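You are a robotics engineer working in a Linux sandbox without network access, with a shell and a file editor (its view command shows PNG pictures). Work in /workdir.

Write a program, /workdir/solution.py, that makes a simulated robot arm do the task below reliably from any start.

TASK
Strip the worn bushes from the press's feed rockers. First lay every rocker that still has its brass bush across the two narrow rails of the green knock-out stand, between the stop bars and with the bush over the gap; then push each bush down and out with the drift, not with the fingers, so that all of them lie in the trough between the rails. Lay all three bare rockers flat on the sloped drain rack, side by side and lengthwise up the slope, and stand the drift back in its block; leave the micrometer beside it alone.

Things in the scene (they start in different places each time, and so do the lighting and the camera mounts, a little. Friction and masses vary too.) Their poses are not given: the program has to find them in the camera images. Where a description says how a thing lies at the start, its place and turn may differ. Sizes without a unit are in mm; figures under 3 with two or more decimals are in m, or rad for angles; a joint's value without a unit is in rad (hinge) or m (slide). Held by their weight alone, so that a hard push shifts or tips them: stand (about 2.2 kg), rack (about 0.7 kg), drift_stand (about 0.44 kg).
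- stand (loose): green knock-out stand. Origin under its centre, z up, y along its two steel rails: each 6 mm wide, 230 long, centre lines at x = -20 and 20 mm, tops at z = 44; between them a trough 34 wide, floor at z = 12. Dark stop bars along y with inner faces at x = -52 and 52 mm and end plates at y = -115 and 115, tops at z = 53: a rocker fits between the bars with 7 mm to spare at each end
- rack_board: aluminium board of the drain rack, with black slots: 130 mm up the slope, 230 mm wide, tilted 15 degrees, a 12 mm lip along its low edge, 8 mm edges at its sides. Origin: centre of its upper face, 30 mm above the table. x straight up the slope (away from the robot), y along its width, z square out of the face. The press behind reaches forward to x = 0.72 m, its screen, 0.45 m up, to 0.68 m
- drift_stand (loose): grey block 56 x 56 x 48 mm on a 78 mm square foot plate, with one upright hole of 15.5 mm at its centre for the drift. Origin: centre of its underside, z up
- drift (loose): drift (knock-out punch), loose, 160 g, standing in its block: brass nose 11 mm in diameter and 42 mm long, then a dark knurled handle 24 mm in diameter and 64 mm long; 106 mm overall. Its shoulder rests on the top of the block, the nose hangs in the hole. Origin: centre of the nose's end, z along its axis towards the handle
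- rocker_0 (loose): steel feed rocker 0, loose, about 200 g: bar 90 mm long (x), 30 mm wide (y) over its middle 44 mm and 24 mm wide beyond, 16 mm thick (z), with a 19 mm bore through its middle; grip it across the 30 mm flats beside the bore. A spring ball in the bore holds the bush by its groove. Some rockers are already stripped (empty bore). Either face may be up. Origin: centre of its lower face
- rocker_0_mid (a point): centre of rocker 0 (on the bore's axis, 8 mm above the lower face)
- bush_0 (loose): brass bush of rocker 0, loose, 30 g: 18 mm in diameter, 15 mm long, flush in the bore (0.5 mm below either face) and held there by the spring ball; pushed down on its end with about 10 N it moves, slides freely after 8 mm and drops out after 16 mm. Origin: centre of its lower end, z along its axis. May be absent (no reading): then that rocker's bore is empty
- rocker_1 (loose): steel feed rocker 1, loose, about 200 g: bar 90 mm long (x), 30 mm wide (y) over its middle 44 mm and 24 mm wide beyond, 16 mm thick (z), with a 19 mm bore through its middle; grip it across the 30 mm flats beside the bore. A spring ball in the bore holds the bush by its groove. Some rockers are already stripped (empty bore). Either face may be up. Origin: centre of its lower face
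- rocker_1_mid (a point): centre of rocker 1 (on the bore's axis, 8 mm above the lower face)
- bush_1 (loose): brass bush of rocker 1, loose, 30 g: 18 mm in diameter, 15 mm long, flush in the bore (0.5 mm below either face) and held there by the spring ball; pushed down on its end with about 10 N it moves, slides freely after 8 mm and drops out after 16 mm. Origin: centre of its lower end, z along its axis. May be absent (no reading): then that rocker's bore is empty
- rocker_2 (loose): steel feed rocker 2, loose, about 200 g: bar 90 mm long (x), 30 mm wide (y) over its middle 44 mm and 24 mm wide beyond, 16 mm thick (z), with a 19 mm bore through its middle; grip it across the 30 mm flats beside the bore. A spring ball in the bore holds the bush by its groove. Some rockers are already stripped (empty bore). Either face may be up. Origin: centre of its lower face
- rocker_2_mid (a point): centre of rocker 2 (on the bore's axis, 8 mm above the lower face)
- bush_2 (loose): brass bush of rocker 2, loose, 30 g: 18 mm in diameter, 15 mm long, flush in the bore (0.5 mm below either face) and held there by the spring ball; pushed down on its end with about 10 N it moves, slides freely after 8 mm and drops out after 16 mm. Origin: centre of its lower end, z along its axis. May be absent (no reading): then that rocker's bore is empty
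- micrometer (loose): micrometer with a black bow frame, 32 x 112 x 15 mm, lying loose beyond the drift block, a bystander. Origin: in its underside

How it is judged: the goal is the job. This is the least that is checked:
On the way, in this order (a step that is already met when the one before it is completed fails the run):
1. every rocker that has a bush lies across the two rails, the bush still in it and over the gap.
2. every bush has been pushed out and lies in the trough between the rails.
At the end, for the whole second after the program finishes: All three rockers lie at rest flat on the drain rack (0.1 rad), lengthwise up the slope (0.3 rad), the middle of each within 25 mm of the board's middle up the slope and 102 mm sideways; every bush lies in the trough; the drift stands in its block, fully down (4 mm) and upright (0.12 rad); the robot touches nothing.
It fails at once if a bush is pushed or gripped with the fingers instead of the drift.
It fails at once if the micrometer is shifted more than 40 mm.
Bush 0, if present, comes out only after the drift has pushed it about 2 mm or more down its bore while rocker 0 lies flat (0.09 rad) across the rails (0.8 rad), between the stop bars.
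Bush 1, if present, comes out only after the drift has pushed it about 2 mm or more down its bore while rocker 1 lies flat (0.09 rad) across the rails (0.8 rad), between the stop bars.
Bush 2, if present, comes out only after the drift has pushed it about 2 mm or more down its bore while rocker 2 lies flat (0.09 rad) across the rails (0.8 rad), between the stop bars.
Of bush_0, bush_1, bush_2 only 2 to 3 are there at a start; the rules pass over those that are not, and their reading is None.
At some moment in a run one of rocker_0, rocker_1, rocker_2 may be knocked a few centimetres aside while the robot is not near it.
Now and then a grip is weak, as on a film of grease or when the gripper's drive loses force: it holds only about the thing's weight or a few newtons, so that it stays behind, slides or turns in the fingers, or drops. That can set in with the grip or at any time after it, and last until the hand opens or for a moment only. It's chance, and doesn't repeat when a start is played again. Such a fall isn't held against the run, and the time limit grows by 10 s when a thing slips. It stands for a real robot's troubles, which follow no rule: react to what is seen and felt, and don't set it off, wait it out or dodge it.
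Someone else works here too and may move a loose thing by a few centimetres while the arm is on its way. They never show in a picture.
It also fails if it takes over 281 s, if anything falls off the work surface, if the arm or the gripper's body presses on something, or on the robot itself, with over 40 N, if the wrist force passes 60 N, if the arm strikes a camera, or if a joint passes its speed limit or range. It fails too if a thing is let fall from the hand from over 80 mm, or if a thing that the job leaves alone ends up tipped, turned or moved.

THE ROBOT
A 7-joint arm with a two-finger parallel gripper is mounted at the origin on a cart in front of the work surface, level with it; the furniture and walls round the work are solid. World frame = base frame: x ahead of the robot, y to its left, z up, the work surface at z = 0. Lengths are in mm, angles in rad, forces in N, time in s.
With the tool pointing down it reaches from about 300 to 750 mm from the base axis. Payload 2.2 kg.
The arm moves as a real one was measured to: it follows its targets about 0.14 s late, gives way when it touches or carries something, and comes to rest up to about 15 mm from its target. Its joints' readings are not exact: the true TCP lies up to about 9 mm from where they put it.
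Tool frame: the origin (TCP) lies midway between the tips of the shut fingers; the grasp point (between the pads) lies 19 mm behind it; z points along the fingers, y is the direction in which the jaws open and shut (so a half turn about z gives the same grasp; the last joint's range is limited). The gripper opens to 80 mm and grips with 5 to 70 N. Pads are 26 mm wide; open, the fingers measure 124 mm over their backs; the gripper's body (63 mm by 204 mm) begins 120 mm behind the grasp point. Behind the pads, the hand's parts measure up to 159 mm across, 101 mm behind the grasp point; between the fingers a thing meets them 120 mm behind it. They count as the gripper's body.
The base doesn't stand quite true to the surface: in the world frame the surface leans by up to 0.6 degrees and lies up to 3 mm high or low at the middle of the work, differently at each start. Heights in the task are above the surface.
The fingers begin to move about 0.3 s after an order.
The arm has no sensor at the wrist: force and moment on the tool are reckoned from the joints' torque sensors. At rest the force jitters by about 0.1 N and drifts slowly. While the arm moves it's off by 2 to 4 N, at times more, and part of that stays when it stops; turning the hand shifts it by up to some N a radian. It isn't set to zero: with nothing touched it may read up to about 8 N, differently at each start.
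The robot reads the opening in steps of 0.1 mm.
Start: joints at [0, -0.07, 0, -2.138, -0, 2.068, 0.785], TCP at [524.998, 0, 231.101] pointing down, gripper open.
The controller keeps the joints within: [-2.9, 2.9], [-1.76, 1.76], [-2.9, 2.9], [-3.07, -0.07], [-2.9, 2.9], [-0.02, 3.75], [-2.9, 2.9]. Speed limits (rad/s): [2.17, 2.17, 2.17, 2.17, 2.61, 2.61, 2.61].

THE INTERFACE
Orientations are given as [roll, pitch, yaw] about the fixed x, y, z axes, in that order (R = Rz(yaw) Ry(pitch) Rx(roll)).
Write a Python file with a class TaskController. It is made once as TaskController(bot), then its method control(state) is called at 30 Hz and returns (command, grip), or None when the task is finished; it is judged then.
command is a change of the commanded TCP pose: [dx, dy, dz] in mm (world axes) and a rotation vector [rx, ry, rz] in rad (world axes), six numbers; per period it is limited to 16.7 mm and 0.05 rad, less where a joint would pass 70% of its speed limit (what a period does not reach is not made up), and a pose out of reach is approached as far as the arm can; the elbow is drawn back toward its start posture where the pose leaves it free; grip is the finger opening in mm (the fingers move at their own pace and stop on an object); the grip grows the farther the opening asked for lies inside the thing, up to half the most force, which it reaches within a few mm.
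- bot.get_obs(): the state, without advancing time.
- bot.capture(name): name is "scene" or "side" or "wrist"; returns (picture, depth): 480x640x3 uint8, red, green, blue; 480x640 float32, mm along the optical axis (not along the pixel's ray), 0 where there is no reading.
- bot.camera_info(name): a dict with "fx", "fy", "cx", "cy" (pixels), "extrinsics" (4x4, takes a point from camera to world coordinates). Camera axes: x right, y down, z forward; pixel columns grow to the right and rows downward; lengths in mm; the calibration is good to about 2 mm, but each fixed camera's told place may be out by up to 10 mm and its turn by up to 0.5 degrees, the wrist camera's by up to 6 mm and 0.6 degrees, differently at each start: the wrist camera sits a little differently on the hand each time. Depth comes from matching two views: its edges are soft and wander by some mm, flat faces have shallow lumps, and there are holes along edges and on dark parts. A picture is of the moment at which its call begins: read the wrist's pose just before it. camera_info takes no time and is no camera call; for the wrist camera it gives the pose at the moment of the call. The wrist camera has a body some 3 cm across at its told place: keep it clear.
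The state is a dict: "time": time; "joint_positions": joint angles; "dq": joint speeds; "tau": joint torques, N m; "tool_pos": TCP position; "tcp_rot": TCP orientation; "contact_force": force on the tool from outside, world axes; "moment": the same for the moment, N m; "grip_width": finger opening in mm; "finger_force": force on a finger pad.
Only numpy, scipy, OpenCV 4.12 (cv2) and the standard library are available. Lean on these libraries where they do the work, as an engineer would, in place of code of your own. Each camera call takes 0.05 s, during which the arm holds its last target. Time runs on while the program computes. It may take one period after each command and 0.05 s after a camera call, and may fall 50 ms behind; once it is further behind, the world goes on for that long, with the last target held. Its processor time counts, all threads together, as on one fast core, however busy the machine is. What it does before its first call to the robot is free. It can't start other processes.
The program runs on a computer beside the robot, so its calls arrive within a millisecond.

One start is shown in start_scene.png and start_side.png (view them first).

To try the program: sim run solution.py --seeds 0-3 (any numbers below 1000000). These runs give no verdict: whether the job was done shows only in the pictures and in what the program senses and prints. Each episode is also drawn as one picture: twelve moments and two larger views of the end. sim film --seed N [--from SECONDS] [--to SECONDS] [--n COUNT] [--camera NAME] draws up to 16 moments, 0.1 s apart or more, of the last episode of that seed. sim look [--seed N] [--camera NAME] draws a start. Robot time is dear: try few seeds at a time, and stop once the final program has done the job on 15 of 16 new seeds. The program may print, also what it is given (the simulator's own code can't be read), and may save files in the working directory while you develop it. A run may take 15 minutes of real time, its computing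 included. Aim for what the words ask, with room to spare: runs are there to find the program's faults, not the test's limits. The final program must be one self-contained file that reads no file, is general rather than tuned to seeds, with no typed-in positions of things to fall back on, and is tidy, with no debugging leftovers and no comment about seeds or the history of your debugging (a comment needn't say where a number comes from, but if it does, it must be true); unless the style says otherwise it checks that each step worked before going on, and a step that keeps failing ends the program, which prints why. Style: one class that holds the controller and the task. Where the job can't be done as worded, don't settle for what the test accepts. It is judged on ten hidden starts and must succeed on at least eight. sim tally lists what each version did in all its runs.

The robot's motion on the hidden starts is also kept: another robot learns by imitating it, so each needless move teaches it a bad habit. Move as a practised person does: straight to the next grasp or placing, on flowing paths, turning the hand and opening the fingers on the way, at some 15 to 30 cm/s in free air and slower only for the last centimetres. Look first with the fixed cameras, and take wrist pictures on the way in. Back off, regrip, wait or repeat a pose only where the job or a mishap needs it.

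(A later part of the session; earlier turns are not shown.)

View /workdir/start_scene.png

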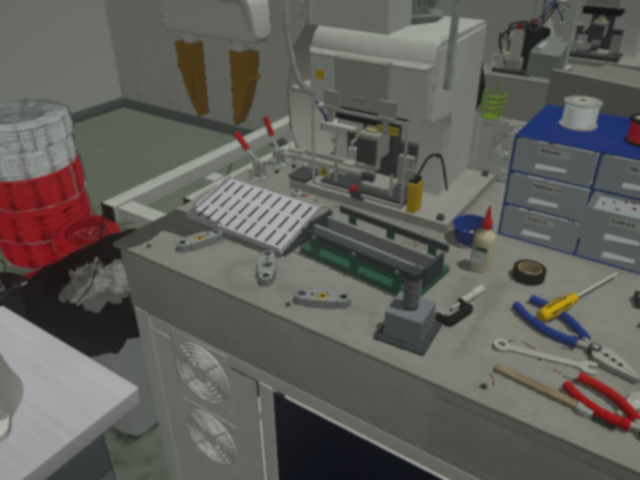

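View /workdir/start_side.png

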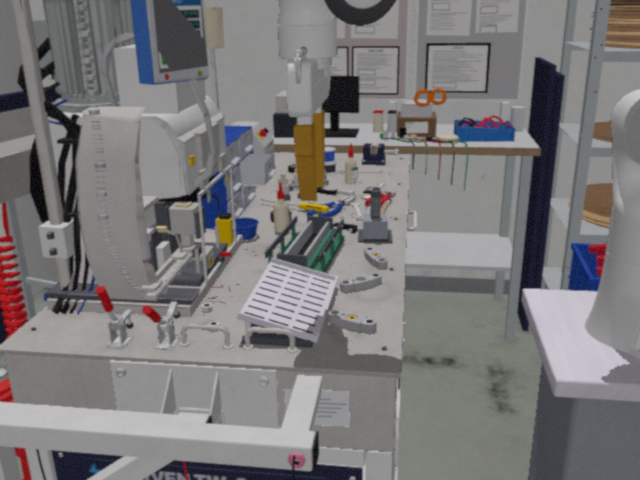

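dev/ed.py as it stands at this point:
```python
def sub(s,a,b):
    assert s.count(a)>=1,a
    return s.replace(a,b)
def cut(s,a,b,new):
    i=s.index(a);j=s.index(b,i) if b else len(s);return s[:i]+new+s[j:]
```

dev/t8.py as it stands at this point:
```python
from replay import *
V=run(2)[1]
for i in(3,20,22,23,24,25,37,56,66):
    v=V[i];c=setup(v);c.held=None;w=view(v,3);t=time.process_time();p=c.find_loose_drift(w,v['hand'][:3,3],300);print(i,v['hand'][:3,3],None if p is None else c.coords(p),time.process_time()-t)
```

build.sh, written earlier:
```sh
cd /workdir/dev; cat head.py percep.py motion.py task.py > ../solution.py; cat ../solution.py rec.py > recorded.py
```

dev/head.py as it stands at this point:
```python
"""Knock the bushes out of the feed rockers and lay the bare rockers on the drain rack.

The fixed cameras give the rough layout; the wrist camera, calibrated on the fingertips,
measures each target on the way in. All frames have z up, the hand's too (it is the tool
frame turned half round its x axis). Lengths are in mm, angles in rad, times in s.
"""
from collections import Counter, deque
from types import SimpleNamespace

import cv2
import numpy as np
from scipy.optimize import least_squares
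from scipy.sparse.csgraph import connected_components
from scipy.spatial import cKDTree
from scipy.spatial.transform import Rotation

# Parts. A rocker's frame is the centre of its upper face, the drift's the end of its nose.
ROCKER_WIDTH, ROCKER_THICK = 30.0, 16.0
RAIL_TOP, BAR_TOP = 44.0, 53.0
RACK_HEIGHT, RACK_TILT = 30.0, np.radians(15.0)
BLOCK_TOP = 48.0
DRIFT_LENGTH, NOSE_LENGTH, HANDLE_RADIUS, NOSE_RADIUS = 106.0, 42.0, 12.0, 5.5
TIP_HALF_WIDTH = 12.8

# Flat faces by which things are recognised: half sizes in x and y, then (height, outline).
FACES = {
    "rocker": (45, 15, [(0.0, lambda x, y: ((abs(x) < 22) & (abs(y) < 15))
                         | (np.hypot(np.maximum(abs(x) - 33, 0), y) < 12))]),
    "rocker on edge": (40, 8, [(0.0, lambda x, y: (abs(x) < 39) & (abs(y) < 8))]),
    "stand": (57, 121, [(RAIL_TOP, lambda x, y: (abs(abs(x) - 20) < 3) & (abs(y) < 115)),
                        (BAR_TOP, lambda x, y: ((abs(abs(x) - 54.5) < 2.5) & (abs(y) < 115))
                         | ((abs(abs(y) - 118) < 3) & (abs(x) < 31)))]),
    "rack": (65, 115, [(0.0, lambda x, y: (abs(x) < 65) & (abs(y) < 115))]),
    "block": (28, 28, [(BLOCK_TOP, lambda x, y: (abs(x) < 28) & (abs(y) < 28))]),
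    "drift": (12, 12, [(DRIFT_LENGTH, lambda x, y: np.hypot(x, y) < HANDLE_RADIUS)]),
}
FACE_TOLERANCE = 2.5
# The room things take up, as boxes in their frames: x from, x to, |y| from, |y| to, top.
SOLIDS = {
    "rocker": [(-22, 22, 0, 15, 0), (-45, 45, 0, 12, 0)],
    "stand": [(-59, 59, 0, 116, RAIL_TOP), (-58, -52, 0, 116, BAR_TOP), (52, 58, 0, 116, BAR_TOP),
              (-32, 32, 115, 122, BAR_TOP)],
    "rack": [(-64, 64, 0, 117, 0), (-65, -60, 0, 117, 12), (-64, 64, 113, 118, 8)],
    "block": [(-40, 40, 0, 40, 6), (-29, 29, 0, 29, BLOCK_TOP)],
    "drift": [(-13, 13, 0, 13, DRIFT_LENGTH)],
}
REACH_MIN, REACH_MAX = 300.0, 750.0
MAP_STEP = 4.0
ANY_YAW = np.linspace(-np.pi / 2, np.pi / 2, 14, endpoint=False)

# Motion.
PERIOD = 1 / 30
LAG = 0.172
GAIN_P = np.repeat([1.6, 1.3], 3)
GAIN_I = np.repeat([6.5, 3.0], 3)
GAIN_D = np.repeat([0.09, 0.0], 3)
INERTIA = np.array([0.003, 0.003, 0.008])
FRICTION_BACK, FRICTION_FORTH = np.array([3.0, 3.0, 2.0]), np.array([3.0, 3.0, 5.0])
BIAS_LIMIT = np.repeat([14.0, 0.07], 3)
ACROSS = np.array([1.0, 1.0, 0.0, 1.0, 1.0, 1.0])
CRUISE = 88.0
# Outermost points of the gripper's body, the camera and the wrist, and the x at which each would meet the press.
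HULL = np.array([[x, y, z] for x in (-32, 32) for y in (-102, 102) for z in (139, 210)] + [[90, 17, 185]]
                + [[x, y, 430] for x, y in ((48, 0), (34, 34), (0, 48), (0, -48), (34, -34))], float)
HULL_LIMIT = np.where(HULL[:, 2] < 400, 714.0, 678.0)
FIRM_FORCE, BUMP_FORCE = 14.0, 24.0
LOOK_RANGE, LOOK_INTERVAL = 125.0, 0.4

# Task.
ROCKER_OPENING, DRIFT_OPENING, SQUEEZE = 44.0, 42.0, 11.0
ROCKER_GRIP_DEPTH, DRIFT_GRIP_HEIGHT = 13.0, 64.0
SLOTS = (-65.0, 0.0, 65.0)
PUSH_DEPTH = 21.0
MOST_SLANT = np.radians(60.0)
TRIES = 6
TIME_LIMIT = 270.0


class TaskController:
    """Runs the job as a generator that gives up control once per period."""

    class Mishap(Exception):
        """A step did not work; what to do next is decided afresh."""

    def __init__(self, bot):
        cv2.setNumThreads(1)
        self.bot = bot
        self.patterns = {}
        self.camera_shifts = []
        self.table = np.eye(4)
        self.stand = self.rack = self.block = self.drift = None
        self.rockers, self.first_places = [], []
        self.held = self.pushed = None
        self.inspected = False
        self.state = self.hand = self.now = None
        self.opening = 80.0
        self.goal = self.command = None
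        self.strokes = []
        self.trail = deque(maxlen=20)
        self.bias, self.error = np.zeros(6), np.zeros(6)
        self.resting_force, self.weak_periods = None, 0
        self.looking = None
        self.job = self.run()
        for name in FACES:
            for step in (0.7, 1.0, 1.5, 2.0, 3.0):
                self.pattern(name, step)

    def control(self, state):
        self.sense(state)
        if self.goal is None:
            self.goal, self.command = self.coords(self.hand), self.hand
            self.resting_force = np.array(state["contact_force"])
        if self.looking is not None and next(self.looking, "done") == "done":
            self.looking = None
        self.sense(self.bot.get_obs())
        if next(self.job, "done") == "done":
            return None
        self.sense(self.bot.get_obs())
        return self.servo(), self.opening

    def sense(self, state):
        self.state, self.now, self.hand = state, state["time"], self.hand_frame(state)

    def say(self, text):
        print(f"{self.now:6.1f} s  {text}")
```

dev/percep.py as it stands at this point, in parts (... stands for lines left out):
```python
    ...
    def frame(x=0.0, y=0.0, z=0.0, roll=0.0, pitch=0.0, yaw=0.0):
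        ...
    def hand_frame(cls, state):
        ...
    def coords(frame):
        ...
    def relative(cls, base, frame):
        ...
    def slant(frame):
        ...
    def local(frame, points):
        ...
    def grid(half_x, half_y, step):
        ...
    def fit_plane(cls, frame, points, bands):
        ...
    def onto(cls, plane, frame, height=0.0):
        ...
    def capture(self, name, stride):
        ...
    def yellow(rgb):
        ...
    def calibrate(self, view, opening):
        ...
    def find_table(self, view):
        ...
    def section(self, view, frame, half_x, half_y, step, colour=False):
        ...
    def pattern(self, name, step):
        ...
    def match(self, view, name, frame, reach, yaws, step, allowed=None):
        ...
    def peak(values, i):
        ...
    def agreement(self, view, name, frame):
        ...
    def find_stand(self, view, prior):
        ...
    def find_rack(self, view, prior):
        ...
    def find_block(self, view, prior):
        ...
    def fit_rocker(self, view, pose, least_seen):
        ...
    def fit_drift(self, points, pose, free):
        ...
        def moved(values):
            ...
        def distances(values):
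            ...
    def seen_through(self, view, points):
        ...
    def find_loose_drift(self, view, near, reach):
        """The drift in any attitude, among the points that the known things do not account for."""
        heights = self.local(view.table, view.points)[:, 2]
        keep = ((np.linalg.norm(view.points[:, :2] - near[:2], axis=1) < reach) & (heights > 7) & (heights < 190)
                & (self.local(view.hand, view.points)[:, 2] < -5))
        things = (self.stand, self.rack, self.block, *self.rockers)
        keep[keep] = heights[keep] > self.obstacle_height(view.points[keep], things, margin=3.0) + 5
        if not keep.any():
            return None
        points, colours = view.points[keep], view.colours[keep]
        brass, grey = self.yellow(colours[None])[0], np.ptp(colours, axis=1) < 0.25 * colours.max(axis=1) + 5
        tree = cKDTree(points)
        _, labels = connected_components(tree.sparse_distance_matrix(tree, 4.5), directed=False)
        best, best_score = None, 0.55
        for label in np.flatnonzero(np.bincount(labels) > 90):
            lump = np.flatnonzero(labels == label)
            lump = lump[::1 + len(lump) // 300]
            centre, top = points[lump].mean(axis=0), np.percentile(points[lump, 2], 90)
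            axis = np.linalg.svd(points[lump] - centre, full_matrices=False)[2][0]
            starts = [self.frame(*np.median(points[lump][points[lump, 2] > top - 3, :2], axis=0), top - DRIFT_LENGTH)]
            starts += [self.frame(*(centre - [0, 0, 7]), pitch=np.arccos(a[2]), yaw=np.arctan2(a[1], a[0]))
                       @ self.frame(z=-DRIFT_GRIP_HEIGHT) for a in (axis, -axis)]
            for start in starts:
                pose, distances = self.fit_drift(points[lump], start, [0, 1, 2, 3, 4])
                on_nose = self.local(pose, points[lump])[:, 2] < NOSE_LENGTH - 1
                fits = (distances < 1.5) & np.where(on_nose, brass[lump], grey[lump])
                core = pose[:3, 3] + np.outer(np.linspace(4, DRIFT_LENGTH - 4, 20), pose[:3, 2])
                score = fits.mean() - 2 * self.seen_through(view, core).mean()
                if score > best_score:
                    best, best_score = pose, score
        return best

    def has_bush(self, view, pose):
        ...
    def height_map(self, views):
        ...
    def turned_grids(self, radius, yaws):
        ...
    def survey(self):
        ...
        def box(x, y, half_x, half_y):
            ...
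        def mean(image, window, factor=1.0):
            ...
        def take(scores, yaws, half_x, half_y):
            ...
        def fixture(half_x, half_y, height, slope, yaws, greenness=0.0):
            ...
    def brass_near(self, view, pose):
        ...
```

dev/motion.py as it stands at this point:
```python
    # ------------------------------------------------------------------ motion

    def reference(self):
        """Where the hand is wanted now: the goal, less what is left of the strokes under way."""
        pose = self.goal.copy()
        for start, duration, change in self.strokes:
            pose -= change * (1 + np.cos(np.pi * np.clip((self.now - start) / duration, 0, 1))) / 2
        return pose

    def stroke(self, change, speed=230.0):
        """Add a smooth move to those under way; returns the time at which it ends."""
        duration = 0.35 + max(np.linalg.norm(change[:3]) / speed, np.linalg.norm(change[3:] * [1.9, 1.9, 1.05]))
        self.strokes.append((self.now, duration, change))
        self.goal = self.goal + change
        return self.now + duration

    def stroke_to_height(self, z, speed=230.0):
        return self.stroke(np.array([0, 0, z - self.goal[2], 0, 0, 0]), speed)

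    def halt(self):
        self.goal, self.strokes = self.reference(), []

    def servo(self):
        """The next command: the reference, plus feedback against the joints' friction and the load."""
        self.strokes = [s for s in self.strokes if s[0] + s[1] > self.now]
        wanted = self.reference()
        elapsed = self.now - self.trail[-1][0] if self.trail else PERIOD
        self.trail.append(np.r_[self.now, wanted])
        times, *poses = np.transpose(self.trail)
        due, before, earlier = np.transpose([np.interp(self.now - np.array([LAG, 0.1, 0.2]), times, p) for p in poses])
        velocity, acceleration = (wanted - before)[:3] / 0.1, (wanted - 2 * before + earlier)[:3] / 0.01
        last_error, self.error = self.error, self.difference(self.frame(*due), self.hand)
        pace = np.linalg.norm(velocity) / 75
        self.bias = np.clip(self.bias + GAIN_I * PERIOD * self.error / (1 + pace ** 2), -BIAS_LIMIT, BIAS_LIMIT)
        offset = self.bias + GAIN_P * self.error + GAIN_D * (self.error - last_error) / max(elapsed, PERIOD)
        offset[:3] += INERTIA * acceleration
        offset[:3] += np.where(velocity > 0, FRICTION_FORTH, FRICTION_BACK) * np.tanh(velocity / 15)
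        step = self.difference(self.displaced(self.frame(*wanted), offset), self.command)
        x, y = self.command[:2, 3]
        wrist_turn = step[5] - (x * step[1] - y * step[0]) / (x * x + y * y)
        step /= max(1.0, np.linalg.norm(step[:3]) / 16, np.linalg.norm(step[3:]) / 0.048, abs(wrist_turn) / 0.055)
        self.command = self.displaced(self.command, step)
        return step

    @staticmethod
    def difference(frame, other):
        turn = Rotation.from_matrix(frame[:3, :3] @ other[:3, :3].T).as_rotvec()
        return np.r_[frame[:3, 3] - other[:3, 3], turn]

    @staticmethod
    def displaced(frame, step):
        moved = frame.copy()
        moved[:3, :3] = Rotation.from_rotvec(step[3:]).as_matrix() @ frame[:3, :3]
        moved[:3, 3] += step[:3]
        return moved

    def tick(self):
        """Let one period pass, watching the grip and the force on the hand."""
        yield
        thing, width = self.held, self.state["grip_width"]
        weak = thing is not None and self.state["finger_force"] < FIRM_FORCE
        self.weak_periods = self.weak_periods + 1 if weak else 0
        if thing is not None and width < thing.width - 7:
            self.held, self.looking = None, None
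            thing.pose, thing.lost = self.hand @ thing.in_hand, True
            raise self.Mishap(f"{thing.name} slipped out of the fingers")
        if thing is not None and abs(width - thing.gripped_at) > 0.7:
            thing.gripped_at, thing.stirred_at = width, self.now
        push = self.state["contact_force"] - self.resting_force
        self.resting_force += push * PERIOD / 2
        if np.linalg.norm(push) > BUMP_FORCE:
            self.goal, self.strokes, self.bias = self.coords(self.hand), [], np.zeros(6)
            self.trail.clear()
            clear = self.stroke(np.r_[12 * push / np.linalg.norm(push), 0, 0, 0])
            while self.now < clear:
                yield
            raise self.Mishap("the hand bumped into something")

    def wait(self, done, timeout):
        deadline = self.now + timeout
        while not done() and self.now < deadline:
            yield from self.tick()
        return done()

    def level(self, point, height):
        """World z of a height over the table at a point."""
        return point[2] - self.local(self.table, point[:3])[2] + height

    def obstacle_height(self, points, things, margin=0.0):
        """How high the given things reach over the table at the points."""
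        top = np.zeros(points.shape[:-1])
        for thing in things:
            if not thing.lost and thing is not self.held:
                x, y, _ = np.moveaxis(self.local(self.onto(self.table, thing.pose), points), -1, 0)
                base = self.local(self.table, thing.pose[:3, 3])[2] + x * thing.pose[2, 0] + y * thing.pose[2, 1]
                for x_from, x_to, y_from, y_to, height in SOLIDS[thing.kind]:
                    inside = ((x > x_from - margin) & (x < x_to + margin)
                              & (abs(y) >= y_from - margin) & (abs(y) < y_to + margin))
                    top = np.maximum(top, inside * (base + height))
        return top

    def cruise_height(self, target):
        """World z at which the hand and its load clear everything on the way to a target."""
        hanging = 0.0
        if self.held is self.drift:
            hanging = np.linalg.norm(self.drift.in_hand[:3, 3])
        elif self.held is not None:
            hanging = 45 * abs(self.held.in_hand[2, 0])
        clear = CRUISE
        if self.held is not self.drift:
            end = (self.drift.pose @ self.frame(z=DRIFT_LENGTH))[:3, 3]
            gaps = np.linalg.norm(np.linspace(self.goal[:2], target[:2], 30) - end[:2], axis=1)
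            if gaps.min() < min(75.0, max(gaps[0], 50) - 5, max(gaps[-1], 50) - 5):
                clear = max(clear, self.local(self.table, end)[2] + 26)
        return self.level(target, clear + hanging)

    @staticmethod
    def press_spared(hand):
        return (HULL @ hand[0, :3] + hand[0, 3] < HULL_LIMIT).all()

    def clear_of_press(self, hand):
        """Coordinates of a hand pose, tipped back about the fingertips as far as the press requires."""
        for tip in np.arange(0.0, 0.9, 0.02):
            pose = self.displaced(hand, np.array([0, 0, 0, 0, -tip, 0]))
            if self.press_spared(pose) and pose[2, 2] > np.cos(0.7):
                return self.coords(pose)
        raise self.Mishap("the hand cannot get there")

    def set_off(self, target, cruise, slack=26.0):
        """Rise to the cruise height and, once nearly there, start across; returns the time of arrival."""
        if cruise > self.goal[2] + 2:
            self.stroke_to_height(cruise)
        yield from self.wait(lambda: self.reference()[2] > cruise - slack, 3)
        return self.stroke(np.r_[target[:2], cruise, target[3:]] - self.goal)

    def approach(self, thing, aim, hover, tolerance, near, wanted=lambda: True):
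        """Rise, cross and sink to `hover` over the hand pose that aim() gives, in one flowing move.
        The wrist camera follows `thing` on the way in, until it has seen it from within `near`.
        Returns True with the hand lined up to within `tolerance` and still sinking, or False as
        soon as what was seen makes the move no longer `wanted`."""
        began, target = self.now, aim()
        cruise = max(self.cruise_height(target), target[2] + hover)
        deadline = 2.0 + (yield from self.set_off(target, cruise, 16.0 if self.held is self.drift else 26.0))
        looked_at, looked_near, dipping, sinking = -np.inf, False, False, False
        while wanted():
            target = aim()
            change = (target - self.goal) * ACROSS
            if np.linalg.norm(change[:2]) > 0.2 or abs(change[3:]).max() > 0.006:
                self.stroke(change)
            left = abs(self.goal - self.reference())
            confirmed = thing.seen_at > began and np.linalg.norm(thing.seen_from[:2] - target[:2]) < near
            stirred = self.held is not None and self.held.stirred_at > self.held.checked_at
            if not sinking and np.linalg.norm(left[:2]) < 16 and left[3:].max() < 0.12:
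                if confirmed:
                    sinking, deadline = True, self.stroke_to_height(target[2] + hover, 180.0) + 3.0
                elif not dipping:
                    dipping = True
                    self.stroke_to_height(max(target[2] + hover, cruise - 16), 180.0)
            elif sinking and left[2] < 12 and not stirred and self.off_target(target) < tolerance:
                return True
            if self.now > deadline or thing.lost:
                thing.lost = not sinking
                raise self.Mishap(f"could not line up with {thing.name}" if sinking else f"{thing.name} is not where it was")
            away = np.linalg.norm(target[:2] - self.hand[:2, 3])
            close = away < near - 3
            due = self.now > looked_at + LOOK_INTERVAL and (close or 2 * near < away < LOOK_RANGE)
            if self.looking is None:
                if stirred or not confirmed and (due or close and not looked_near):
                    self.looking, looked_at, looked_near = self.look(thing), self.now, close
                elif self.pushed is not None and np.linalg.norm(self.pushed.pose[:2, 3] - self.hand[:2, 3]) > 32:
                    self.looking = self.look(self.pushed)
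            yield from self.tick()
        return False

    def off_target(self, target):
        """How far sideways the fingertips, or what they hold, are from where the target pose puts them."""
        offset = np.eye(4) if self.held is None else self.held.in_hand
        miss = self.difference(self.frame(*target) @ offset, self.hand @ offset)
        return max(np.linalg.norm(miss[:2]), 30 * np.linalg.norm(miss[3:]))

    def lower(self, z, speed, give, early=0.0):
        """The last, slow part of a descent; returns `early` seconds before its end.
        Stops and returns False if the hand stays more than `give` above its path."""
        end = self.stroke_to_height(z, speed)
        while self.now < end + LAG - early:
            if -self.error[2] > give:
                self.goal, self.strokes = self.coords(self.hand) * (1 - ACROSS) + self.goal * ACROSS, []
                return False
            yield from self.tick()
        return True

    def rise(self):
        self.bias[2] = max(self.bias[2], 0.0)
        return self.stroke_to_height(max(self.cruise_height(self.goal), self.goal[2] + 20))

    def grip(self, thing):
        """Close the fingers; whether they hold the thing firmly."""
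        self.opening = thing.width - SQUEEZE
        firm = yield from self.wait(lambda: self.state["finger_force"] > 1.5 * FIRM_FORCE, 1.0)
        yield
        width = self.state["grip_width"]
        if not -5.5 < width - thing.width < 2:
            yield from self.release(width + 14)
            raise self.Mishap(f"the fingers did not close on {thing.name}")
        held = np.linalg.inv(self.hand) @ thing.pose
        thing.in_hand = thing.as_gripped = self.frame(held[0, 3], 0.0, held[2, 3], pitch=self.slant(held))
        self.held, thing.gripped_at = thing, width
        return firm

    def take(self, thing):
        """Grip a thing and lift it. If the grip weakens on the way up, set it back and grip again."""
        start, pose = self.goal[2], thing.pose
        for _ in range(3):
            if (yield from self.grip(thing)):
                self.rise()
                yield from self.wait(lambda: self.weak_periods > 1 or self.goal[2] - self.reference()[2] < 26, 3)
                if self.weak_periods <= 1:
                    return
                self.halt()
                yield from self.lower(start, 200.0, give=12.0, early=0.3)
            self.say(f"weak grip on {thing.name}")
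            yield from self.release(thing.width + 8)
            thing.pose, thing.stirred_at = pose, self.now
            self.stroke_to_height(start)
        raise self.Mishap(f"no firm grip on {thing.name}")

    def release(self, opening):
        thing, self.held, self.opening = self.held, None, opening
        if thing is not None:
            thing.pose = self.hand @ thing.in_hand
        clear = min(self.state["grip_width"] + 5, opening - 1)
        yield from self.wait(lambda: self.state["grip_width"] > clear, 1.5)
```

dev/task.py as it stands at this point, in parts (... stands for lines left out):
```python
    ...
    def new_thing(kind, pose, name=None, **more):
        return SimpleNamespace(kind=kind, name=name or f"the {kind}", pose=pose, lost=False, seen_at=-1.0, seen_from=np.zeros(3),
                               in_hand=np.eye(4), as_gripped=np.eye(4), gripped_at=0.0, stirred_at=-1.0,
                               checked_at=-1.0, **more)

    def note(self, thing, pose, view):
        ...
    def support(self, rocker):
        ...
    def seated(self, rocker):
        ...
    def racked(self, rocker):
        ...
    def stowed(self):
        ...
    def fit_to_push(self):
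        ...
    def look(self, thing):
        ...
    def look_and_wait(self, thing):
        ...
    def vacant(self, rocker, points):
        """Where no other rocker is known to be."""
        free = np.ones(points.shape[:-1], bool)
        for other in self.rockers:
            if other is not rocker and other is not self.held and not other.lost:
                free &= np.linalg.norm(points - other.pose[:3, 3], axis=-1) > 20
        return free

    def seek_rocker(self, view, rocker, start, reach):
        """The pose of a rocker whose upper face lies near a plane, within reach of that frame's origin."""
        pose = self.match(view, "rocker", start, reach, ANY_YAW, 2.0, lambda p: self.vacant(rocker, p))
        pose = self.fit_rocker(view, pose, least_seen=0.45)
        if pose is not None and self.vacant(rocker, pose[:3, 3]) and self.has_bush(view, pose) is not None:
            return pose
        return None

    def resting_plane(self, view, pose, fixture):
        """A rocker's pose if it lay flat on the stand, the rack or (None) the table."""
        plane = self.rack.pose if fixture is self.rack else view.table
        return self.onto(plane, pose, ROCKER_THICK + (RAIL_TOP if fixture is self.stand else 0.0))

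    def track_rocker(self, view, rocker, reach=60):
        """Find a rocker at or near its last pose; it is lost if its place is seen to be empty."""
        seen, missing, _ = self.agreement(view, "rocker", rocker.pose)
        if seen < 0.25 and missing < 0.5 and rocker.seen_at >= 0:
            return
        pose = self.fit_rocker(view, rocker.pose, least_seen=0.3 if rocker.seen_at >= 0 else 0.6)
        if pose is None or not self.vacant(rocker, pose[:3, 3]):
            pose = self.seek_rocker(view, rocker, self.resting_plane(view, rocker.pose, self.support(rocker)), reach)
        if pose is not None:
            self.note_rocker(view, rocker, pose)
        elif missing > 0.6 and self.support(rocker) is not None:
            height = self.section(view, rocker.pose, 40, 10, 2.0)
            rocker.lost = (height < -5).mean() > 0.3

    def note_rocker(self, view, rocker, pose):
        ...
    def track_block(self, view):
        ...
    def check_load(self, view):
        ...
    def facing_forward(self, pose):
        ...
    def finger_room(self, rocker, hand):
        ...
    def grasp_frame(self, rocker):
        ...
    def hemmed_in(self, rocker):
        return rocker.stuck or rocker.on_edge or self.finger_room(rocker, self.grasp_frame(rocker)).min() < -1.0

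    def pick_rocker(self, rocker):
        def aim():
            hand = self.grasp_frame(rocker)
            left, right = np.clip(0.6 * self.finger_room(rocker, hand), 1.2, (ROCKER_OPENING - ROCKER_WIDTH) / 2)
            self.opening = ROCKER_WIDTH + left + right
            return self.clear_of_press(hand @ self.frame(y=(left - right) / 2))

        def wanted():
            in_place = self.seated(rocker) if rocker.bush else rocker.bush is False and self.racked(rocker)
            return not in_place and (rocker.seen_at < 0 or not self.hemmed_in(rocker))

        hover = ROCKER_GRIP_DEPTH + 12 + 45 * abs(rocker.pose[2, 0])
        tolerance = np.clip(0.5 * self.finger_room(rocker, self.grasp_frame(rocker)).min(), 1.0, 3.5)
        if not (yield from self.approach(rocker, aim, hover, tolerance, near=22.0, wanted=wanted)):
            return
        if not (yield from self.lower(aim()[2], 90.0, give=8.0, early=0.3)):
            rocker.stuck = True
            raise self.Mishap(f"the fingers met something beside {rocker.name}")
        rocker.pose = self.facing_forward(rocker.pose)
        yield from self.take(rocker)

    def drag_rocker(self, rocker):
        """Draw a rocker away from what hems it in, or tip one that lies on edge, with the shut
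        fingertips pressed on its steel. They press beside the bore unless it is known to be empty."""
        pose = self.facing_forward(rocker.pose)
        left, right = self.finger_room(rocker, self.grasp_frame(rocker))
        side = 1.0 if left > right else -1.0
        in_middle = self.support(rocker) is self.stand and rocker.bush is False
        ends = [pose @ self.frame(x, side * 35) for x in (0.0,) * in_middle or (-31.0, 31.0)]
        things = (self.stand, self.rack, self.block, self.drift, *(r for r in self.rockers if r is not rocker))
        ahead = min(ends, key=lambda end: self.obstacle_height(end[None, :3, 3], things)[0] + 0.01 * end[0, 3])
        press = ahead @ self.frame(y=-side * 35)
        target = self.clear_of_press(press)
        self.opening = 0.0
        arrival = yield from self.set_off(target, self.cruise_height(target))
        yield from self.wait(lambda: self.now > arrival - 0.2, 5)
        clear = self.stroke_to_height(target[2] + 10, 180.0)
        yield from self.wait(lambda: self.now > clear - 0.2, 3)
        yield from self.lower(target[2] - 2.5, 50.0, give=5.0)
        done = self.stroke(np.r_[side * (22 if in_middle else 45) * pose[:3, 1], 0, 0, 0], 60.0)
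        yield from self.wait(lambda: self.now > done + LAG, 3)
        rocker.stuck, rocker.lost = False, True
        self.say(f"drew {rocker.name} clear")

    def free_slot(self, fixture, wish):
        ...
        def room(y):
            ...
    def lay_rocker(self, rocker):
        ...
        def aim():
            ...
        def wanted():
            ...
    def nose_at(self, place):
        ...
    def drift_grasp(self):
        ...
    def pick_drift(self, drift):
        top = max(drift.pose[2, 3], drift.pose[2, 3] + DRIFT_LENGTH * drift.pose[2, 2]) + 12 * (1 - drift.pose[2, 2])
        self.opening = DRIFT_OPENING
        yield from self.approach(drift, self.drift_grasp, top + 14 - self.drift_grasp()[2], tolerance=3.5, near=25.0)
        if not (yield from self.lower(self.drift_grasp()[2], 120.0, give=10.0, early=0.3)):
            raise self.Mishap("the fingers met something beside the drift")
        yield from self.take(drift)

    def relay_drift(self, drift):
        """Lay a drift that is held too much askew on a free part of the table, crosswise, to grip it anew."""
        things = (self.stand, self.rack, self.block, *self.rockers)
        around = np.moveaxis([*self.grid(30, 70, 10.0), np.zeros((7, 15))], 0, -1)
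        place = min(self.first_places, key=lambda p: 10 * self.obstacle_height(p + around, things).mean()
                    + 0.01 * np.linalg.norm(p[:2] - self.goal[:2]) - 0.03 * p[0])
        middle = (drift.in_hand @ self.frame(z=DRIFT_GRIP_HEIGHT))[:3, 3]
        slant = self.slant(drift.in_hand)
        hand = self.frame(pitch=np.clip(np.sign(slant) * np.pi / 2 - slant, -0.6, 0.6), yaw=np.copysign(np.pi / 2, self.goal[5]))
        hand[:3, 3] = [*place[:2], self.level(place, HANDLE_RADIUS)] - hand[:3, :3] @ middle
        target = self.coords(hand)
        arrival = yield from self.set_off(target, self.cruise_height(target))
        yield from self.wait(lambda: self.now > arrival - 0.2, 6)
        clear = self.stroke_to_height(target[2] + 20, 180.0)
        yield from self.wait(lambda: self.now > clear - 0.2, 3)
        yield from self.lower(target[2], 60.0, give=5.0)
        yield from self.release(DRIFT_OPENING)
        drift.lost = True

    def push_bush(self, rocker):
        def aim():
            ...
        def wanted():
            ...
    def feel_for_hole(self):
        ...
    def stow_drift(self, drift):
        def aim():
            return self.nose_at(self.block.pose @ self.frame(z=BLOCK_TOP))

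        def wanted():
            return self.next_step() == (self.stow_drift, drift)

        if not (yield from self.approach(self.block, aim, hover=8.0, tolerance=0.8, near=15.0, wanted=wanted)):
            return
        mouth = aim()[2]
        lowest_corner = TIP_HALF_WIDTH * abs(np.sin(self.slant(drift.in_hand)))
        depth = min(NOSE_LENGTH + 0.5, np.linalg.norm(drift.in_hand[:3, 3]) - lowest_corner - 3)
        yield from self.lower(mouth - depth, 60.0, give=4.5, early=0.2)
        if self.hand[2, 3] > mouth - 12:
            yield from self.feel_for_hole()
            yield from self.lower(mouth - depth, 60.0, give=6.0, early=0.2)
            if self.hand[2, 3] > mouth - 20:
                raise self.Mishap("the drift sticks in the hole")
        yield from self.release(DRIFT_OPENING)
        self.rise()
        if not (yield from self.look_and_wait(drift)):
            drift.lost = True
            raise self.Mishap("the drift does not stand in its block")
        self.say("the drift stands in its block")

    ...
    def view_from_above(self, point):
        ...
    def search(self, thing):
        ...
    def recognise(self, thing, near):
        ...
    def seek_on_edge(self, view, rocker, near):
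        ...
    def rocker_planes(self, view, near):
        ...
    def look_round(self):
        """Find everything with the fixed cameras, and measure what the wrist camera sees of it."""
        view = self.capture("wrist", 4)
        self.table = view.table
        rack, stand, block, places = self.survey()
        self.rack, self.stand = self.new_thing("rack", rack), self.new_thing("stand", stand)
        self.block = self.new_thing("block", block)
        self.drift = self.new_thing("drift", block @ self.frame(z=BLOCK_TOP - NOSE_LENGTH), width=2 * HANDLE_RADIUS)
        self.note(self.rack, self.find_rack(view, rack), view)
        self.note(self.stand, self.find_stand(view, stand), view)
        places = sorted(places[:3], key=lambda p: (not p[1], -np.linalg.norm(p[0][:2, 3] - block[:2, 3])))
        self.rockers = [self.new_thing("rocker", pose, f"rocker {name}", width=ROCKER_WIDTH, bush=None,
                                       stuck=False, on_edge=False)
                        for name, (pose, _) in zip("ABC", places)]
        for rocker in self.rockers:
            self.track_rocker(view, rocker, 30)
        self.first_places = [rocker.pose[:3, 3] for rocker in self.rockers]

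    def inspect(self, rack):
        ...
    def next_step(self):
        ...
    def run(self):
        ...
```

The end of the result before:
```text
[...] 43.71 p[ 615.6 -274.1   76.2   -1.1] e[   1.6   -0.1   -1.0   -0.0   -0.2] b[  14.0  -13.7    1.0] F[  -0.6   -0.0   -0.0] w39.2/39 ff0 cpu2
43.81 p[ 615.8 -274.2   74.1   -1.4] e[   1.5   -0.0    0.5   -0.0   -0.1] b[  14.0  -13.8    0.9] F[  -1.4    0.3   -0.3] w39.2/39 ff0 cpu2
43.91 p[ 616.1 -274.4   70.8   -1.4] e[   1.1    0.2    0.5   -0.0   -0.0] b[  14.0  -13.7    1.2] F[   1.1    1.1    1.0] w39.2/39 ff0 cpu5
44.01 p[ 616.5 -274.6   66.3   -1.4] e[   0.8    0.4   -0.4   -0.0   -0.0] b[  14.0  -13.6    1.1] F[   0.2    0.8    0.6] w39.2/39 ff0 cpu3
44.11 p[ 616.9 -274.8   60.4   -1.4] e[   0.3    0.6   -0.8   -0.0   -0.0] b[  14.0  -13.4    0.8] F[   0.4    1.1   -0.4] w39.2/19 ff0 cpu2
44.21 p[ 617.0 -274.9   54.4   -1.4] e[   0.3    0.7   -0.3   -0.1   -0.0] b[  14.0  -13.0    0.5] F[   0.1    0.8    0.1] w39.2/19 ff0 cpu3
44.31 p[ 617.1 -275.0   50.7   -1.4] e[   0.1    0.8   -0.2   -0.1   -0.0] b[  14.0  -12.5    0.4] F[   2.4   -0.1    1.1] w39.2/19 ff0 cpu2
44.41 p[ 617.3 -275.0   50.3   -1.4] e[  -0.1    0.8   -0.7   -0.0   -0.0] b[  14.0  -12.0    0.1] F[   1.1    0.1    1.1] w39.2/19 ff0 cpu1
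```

```bash
cd /workdir/dev; cat replay.py common.py pics.py; python3 pics.py 4 38 39 40 41
```

View /workdir/data/v2.png

```text
from off import *
def setup(v):
    c=C(None);T=v['things'];c.table=v['table'];c.now=v['time'];c.hand=v['hand'];c.goal=c.coords(c.hand)
    c.stand,c.rack,c.block=[c.new_thing(k,T['the '+k]) for k in('stand','rack','block')];c.drift=c.new_thing('drift',T['the drift'],width=24)
    c.rockers=[c.new_thing('rocker',T[n],n,width=30,bush=None,stuck=False,on_edge=False) for n in T if n.startswith('rocker')]
    for t in c.rockers+[c.drift]:
        t.seen_at=0
        if v['held'] and v['held'][0]==t.name: c.held=t;t.in_hand=v['held'][1]
    c.capture=lambda n,s:view(v,s);return c
D=np.array([1,1,1,57.3,57.3,57.3])
if __name__=='__main__':
    V=run(2)[1]
    for i in(45,46,50,53,63,64,66):
        c=setup(V[i]);list(c.look(c.rack));print(i,[(r.name,r.lost,r.seen_at>0,r.bush,c.coords(r.pose)[[0,1,5]]*D[[0,1,5]],c.finger_room(r,c.grasp_frame(r))) for r in c.rockers if r is not c.held])
    for i in(3,5,20,41,47,56,64,66):
        c=setup(V[i]);x=c.new_thing('rocker',c.hand.copy(),'X',width=30,bush=None,stuck=False,on_edge=False);x.lost=True;c.rockers.append(x);t=time.process_time();print(i,c.recognise(x,x.pose),x.on_edge,c.coords(x.pose),time.process_time()-t)
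import numpy as np, pickle, cv2
def load(k): return pickle.load(open(f'/workdir/data/g{k}.pkl','rb'))
def cloud(dp,ci):
    v,u=np.mgrid[:480,:640]
    P=np.stack([(u-ci['cx'])/ci['fx']*dp,(v-ci['cy'])/ci['fy']*dp,dp],-1)
    E=ci['extrinsics']; return P@E[:3,:3].T+E[:3,3]
def save(n,im): cv2.imwrite('/workdir/'+n,im[...,::-1] if im.ndim==3 else im)
def top(P,im,dp,res=1.0,x0=300,x1=760,y0=-450,y1=300,zmax=150):
    m=(dp>0)&(P[...,0]>x0)&(P[...,0]<x1)&(P[...,1]>y0)&(P[...,1]<y1)&(P[...,2]<zmax)&(P[...,2]>-30)
    p=P[m];c=im[m];o=np.argsort(p[:,2]);p=p[o];c=c[o]
    H=int((x1-x0)/res)+1;W=int((y1-y0)/res)+1
    r=((x1-p[:,0])/res).astype(int);q=((y1-p[:,1])/res).astype(int)
    C=np.zeros((H+2,W+2,3),np.uint8);Z=np.full((H+2,W+2),-99.)
    for a in (1,0):
      for b in (1,0):
        C[r+a,q+b]=c;Z[r+a,q+b]=p[:,2]
    return C,Z
def zc(Z,lo=-10,hi=60):
    c=cv2.applyColorMap(np.clip((Z-lo)/(hi-lo)*255,0,255).astype(np.uint8),cv2.COLORMAP_TURBO)[...,::-1].copy(); c[Z<-90]=0; return c
def plot(series,name,W=1800,H=260):
    rows=[];cols=[(255,60,60),(60,200,60),(70,110,255),(230,200,0),(220,80,220),(0,210,210)]
    for title,t,Y in series:
        Y=np.array(Y).reshape(len(t),-1);im=np.full((H,W,3),20,'u1');lo,hi=min(Y.min(),0),max(Y.max(),0)+1e-6
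        fx=lambda t_:(t_-t[0])/(t[-1]-t[0])*(W-1);fy=lambda y:(H-10)-(y-lo)/(hi-lo)*(H-20)
        for k in range(int(t[0])+1,int(t[-1])+1):
            cv2.line(im,(int(fx(k)),0),(int(fx(k)),H),(50,50,50));cv2.putText(im,str(k),(int(fx(k)),H-2),0,.35,(150,150,150))
        cv2.line(im,(0,int(fy(0))),(W,int(fy(0))),(110,110,110))
        for j in range(Y.shape[1]): cv2.polylines(im,[np.c_[fx(np.array(t)),fy(Y[:,j])].astype(np.int32)],False,cols[j%6],1,cv2.LINE_AA)
        cv2.putText(im,'%s  [%.1f, %.1f]'%(title,lo,hi),(5,14),0,.5,(255,255,255));rows.append(im)
    save(name,np.vstack(rows))

def run(k):
    import glob
    L,V,N,M=pickle.load(open(f'/workdir/data/r{k}.pkl','rb'))
    if V is None: V=[v for f in sorted(glob.glob(f'/workdir/data/r{k}_*.pv')) for v in pickle.load(open(f,'rb'))]
    return L,V,N,M
_old=run
def run(k):
    import glob,os
    if int(k)<4: return _old(k)
    L,N,M=[],[],[];f=open(f'/workdir/data/run{k}/log.pkl','rb')
    while True:
        try: a,b,c=pickle.load(f)
        except EOFError: break
        L+=a;N+=b;M+=c
    return L,[pickle.load(open(f,'rb')) for f in sorted(glob.glob(f'/workdir/data/run{k}/v*.pkl'))],N,M
from common import *
import sys
L,V,N,M=run(sys.argv[1])
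ims=[]
for a in sys.argv[2:]:
    v=V[int(a.rstrip('d'))];im=v['rgb'].copy() if a[-1]!='d' else zc(np.where(v['depth']>0,-v['depth'],-999)+300,0,150)
    cv2.putText(im,'%s t=%.2f'%(a,v['time']),(5,20),0,.6,(255,255,0),2);ims.append(im)
while len(ims)%3: ims.append(ims[0]*0)
save('data/v2.png',np.vstack([np.hstack(ims[i:i+3]) for i in range(0,len(ims),3)]))
```

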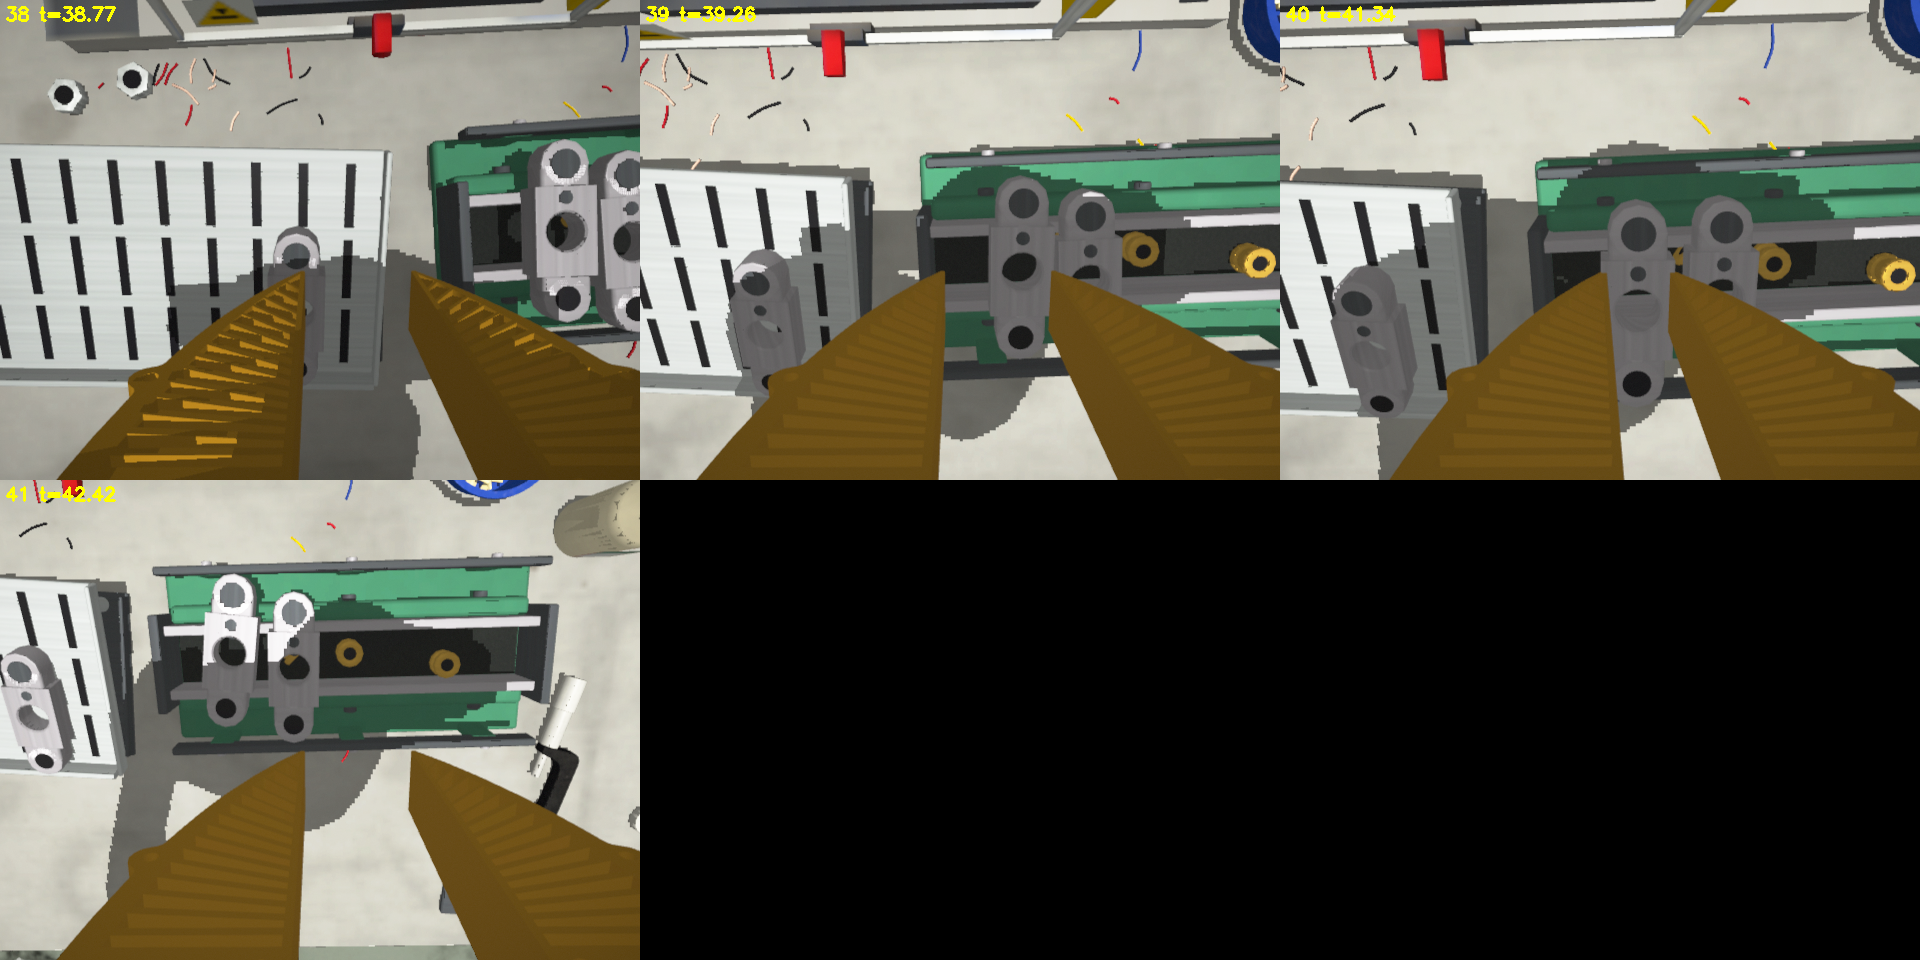

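```bash
cd /workdir/dev; cat > e9.py <<'EOF'
from ed import *
h=open('head.py').read()
h=sub(h,"BIAS_LIMIT = np.repeat([14.0, 0.07], 3)","BIAS_LIMIT = np.array([24.0, 24.0, 16.0, 0.09, 0.09, 0.09])")
open('head.py','w').write(h)

p=open('percep.py').read()
p=sub(p,"""                score = fits.mean() - 2 * self.seen_through(view, core).mean()
                if score > best_score:
""","""                score = fits.mean() - 2 * self.seen_through(view, core).mean()
                has_nose = pose[2, 2] > 0.97 or (fits & on_nose).mean() > 0.03
                if score > best_score and has_nose and self.local(view.table, core)[:, 2].min() > 2:
""")
p=sub(p,"""                & (self.local(view.hand, view.points)[:, 2] < -5))
        things""","""                & (view.points[:, 0] < HULL_LIMIT.max()) & (self.local(view.hand, view.points)[:, 2] < -5))
        things""")
open('percep.py','w').write(p)

m=open('motion.py').read()
m=sub(m,"""            self.goal, self.strokes, self.bias = self.coords(self.hand), [], np.zeros(6)
            self.trail.clear()
            clear = self.stroke(np.r_[12 * push / np.linalg.norm(push), 0, 0, 0])
""","""            away = push / np.linalg.norm(push)
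            self.goal, self.strokes = self.coords(self.hand), []
            self.bias[:3] -= away * min(self.bias[:3] @ away, 0.0)
            self.trail.clear()
            clear = self.stroke(np.r_[12 * away, 0, 0, 0])
""")
m=sub(m,"""                self.goal, self.strokes = self.coords(self.hand) * (1 - ACROSS) + self.goal * ACROSS, []
                return False
            yield from self.tick()
        return True
""","""                self.stop_sinking()
                return False
            yield from self.tick()
        return True

    def stop_sinking(self):
        self.goal[2], self.strokes = self.hand[2, 3], []
""")
m=cut(m,"    def grip(self, thing):","        yield\n        width =",'''    def grip(self, thing, z, speed):
        """Sink the fingers round a thing and close them; whether they hold it firmly."""
        give, opening = 7.5, self.opening
        clear = yield from self.lower(z, speed, give, early=0.3)
        if clear:
            self.opening = thing.width - SQUEEZE
            yield from self.wait(lambda: self.state["finger_force"] > 1.5 * FIRM_FORCE or -self.error[2] > give, 1.0)
        if not clear or -self.error[2] > give:
            self.stop_sinking()
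            self.opening, thing.lost, thing.blocked = opening, True, thing.blocked + 1
            yield from self.wait(lambda: False, 0.7)
            raise self.Mishap(f"the fingers met something beside {thing.name}")
        firm = self.state["finger_force"] > 1.5 * FIRM_FORCE
''')
m=sub(m,"self.held, thing.gripped_at = thing, width","self.held, thing.gripped_at, thing.blocked = thing, width, 0")
m=sub(m,'''    def take(self, thing):''','''    def take(self, thing, z, speed):''')
m=sub(m,"""        start, pose = self.goal[2], thing.pose
""","""        pose = thing.pose
""")
m=sub(m,"self.grip(thing))","self.grip(thing, z, speed))")
m=sub(m,"self.lower(start, 200.0","self.lower(z, 200.0")
m=sub(m,"""            thing.pose, thing.stirred_at = pose, self.now
            self.stroke_to_height(start)
""","""            thing.pose, thing.stirred_at = pose, self.now
""")
open('motion.py','w').write(m)

t=open('task.py').read()
t=cut(t,"        return SimpleNamespace(kind=kind","\n    def note(",'''        return SimpleNamespace(kind=kind, name=name or f"the {kind}", pose=pose, lost=False, blocked=0,
                               seen_at=-1.0, seen_from=np.zeros(3), in_hand=np.eye(4), as_gripped=np.eye(4),
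                               gripped_at=0.0, stirred_at=-1.0, checked_at=-1.0, **more)
''')
t=cut(t,"    def seek_rocker(","    def resting_plane",'''    def seek_rocker(self, view, rocker, start, reach, in_full=True):
        """The pose of a rocker whose upper face lies near a plane, within reach of that frame's origin.
        `in_full` asks for most of it to be seen, with its bore, so that no other thing passes for it."""
        pose = self.match(view, "rocker", start, reach, ANY_YAW, 2.0, lambda p: self.vacant(rocker, p))
        pose = self.fit_rocker(view, pose, least_seen=0.45 if in_full else 0.33)
        if pose is None or not self.vacant(rocker, pose[:3, 3]) or in_full and self.has_bush(view, pose) is None:
            return None
        return pose

''')
t=sub(t,"""            pose = self.seek_rocker(view, rocker, self.resting_plane(view, rocker.pose, self.support(rocker)), reach)
""","""            pose = self.seek_rocker(view, rocker, self.resting_plane(view, rocker.pose, fixture), reach, fixture is None)
""")
t=sub(t,"""        pose = self.fit_rocker(view, rocker.pose, least_seen=0.3 if""","""        fixture = self.support(rocker)
        pose = self.fit_rocker(view, rocker.pose, least_seen=0.3 if""")
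t=sub(t,"elif missing > 0.6 and self.support(rocker) is not None:","elif missing > 0.6 and fixture is not None:")
t=sub(t,"return rocker.stuck or rocker.on_edge or","return rocker.blocked > 1 or rocker.on_edge or")
t=sub(t,"""            return not in_place and (rocker.seen_at < 0 or not self.hemmed_in(rocker))
""","""            stray_nearby = any(r.lost for r in self.rockers if r is not rocker)
            return not in_place and not stray_nearby and (rocker.seen_at < 0 or not self.hemmed_in(rocker))
""")
t=cut(t,"        if not (yield from self.approach(rocker, aim, hover, tolerance","\n    def drag_rocker",'''        if (yield from self.approach(rocker, aim, hover, tolerance, near=22.0, wanted=wanted)):
            rocker.pose = self.facing_forward(rocker.pose)
            yield from self.take(rocker, aim()[2], 90.0)
''')
t=sub(t,"rocker.stuck, rocker.lost = False, True","rocker.blocked, rocker.lost = 0, True")
t=cut(t,"        if not (yield from self.lower(self.drift_grasp()[2]","\n    def relay_drift","        yield from self.take(drift, self.drift_grasp()[2], 120.0)\n")
t=sub(t,"""width=ROCKER_WIDTH, bush=None,
                                       stuck=False, on_edge=False)""","""width=ROCKER_WIDTH, bush=None, on_edge=False)""")
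t=sub(t,"""        if not (yield from self.approach(self.block, aim,""","""        if abs(aim()[4]) > 0.35 and abs(aim()[5] - self.goal[5]) > 1.0:
            upright = np.r_[self.goal[:3], 0, 0, aim()[5]]
            turned = yield from self.set_off(upright, self.cruise_height(upright))
            yield from self.wait(lambda: self.now > turned - 0.7, 6)
        if not (yield from self.approach(self.block, aim,""")
open('task.py','w').write(t)
EOF
python3 e9.py; sh build.sh; python3 t8.py; cat > t9.py <<'EOF'
from replay import *
V=run(4)[1]
for i in(38,39,40):
    c=setup(V[i]);list(c.look(c.rockers[0]));print(i,[(r.name,r.lost,r.seen_at>0,r.bush,c.coords(r.pose)[[0,1,5]]*D[[0,1,5]],c.finger_room(r,c.grasp_frame(r))) for r in c.rockers if r is not c.held])
for k in (4,5):
  V=run(k)[1]
  for i,v in enumerate(V):
    if v['name']!='wrist' or v['held'] or len(v['things'])<7: continue
    c=setup(v);w=view(v,3);t=time.process_time();p=c.find_loose_drift(w,v['hand'][:3,3],300)
    if p is not None: print(k,i,v['hand'][:3,3],c.coords(p),time.process_time()-t)
EOF
python3 t9.py
```

```text
3 [525.17   0.   230.78] None 0.013801797000000171
20 [ 488.75 -271.03   90.8 ] None 0.012328924999999824
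22 [ 554.83 -317.2    91.77] None 0.2508628719999999
23 [ 590.08 -339.89   51.12] None 0.24796319199999983
24 [ 529.28 -392.57  143.15] None 0.4507165910000004
25 [ 451.36 -446.    142.81] [ 434.21 -459.67   10.76   -0.01   -0.     -0.  ] 0.42782600000000004
37 [ 499.24 -406.85  145.37] None 0.37630539500000015
56 [597.27 -36.23  35.12] None 0.28628138699999983
66 [539.11 -42.15 176.32] None 0.2191808489999998
38 [('rocker A', False, True, False, array([ 623.05, -233.41,   -1.12]), array([20.59,   inf])), ('rocker B', False, False, None, array([ 620.67, -309.  ,   -0.08]), array([inf, inf])), ('rocker C', False, False, None, array([590.25, -99.51,  -3.39]), array([  inf, 28.37]))]
39 [('rocker A', False, True, False, array([ 622.93, -235.27,   -1.3 ]), array([23.4 , -2.28])), ('rocker B', False, True, None, array([ 614.96, -267.9 ,    3.05]), array([-0.81,   inf])), ('rocker C', False, False, None, array([590.25, -99.51,  -3.39]), array([  inf, 28.26]))]
40 [('rocker A', False, True, None, array([ 617.27, -270.04,   -2.52]), array([inf, inf])), ('rocker B', np.True_, False, None, array([ 620.67, -309.  ,   -0.08]), array([5.06,  inf])), ('rocker C', False, False, None, array([590.25, -99.51,  -3.39]), array([  inf, 28.23]))]
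4 18 [ 556.13 -396.69  136.65] [ 442.86 -423.82    6.64    0.02   -0.02    0.  ] 0.7199797500000003
4 19 [ 456.56 -420.46  137.04] [ 442.12 -423.74    5.76    0.     -0.02    0.  ] 0.40529592099999956
4 33 [ 510.64 -399.29  141.8 ] [ 443.26 -427.54    6.29   -0.02   -0.02    0.  ] 0.32927520600000015
5 18 [ 562.29 -378.19  141.06] [ 450.02 -416.79   12.52   -0.04   -0.01    0.  ] 0.568649272
5 19 [ 467.9  -408.78  143.26] [ 448.91 -412.12   11.79   -0.      0.      0.  ] 0.45871736500000004
5 33 [ 503.85 -388.86  146.8 ] [ 451.19 -413.87   12.29   -0.01   -0.01    0.  ] 0.37385672599999964
```

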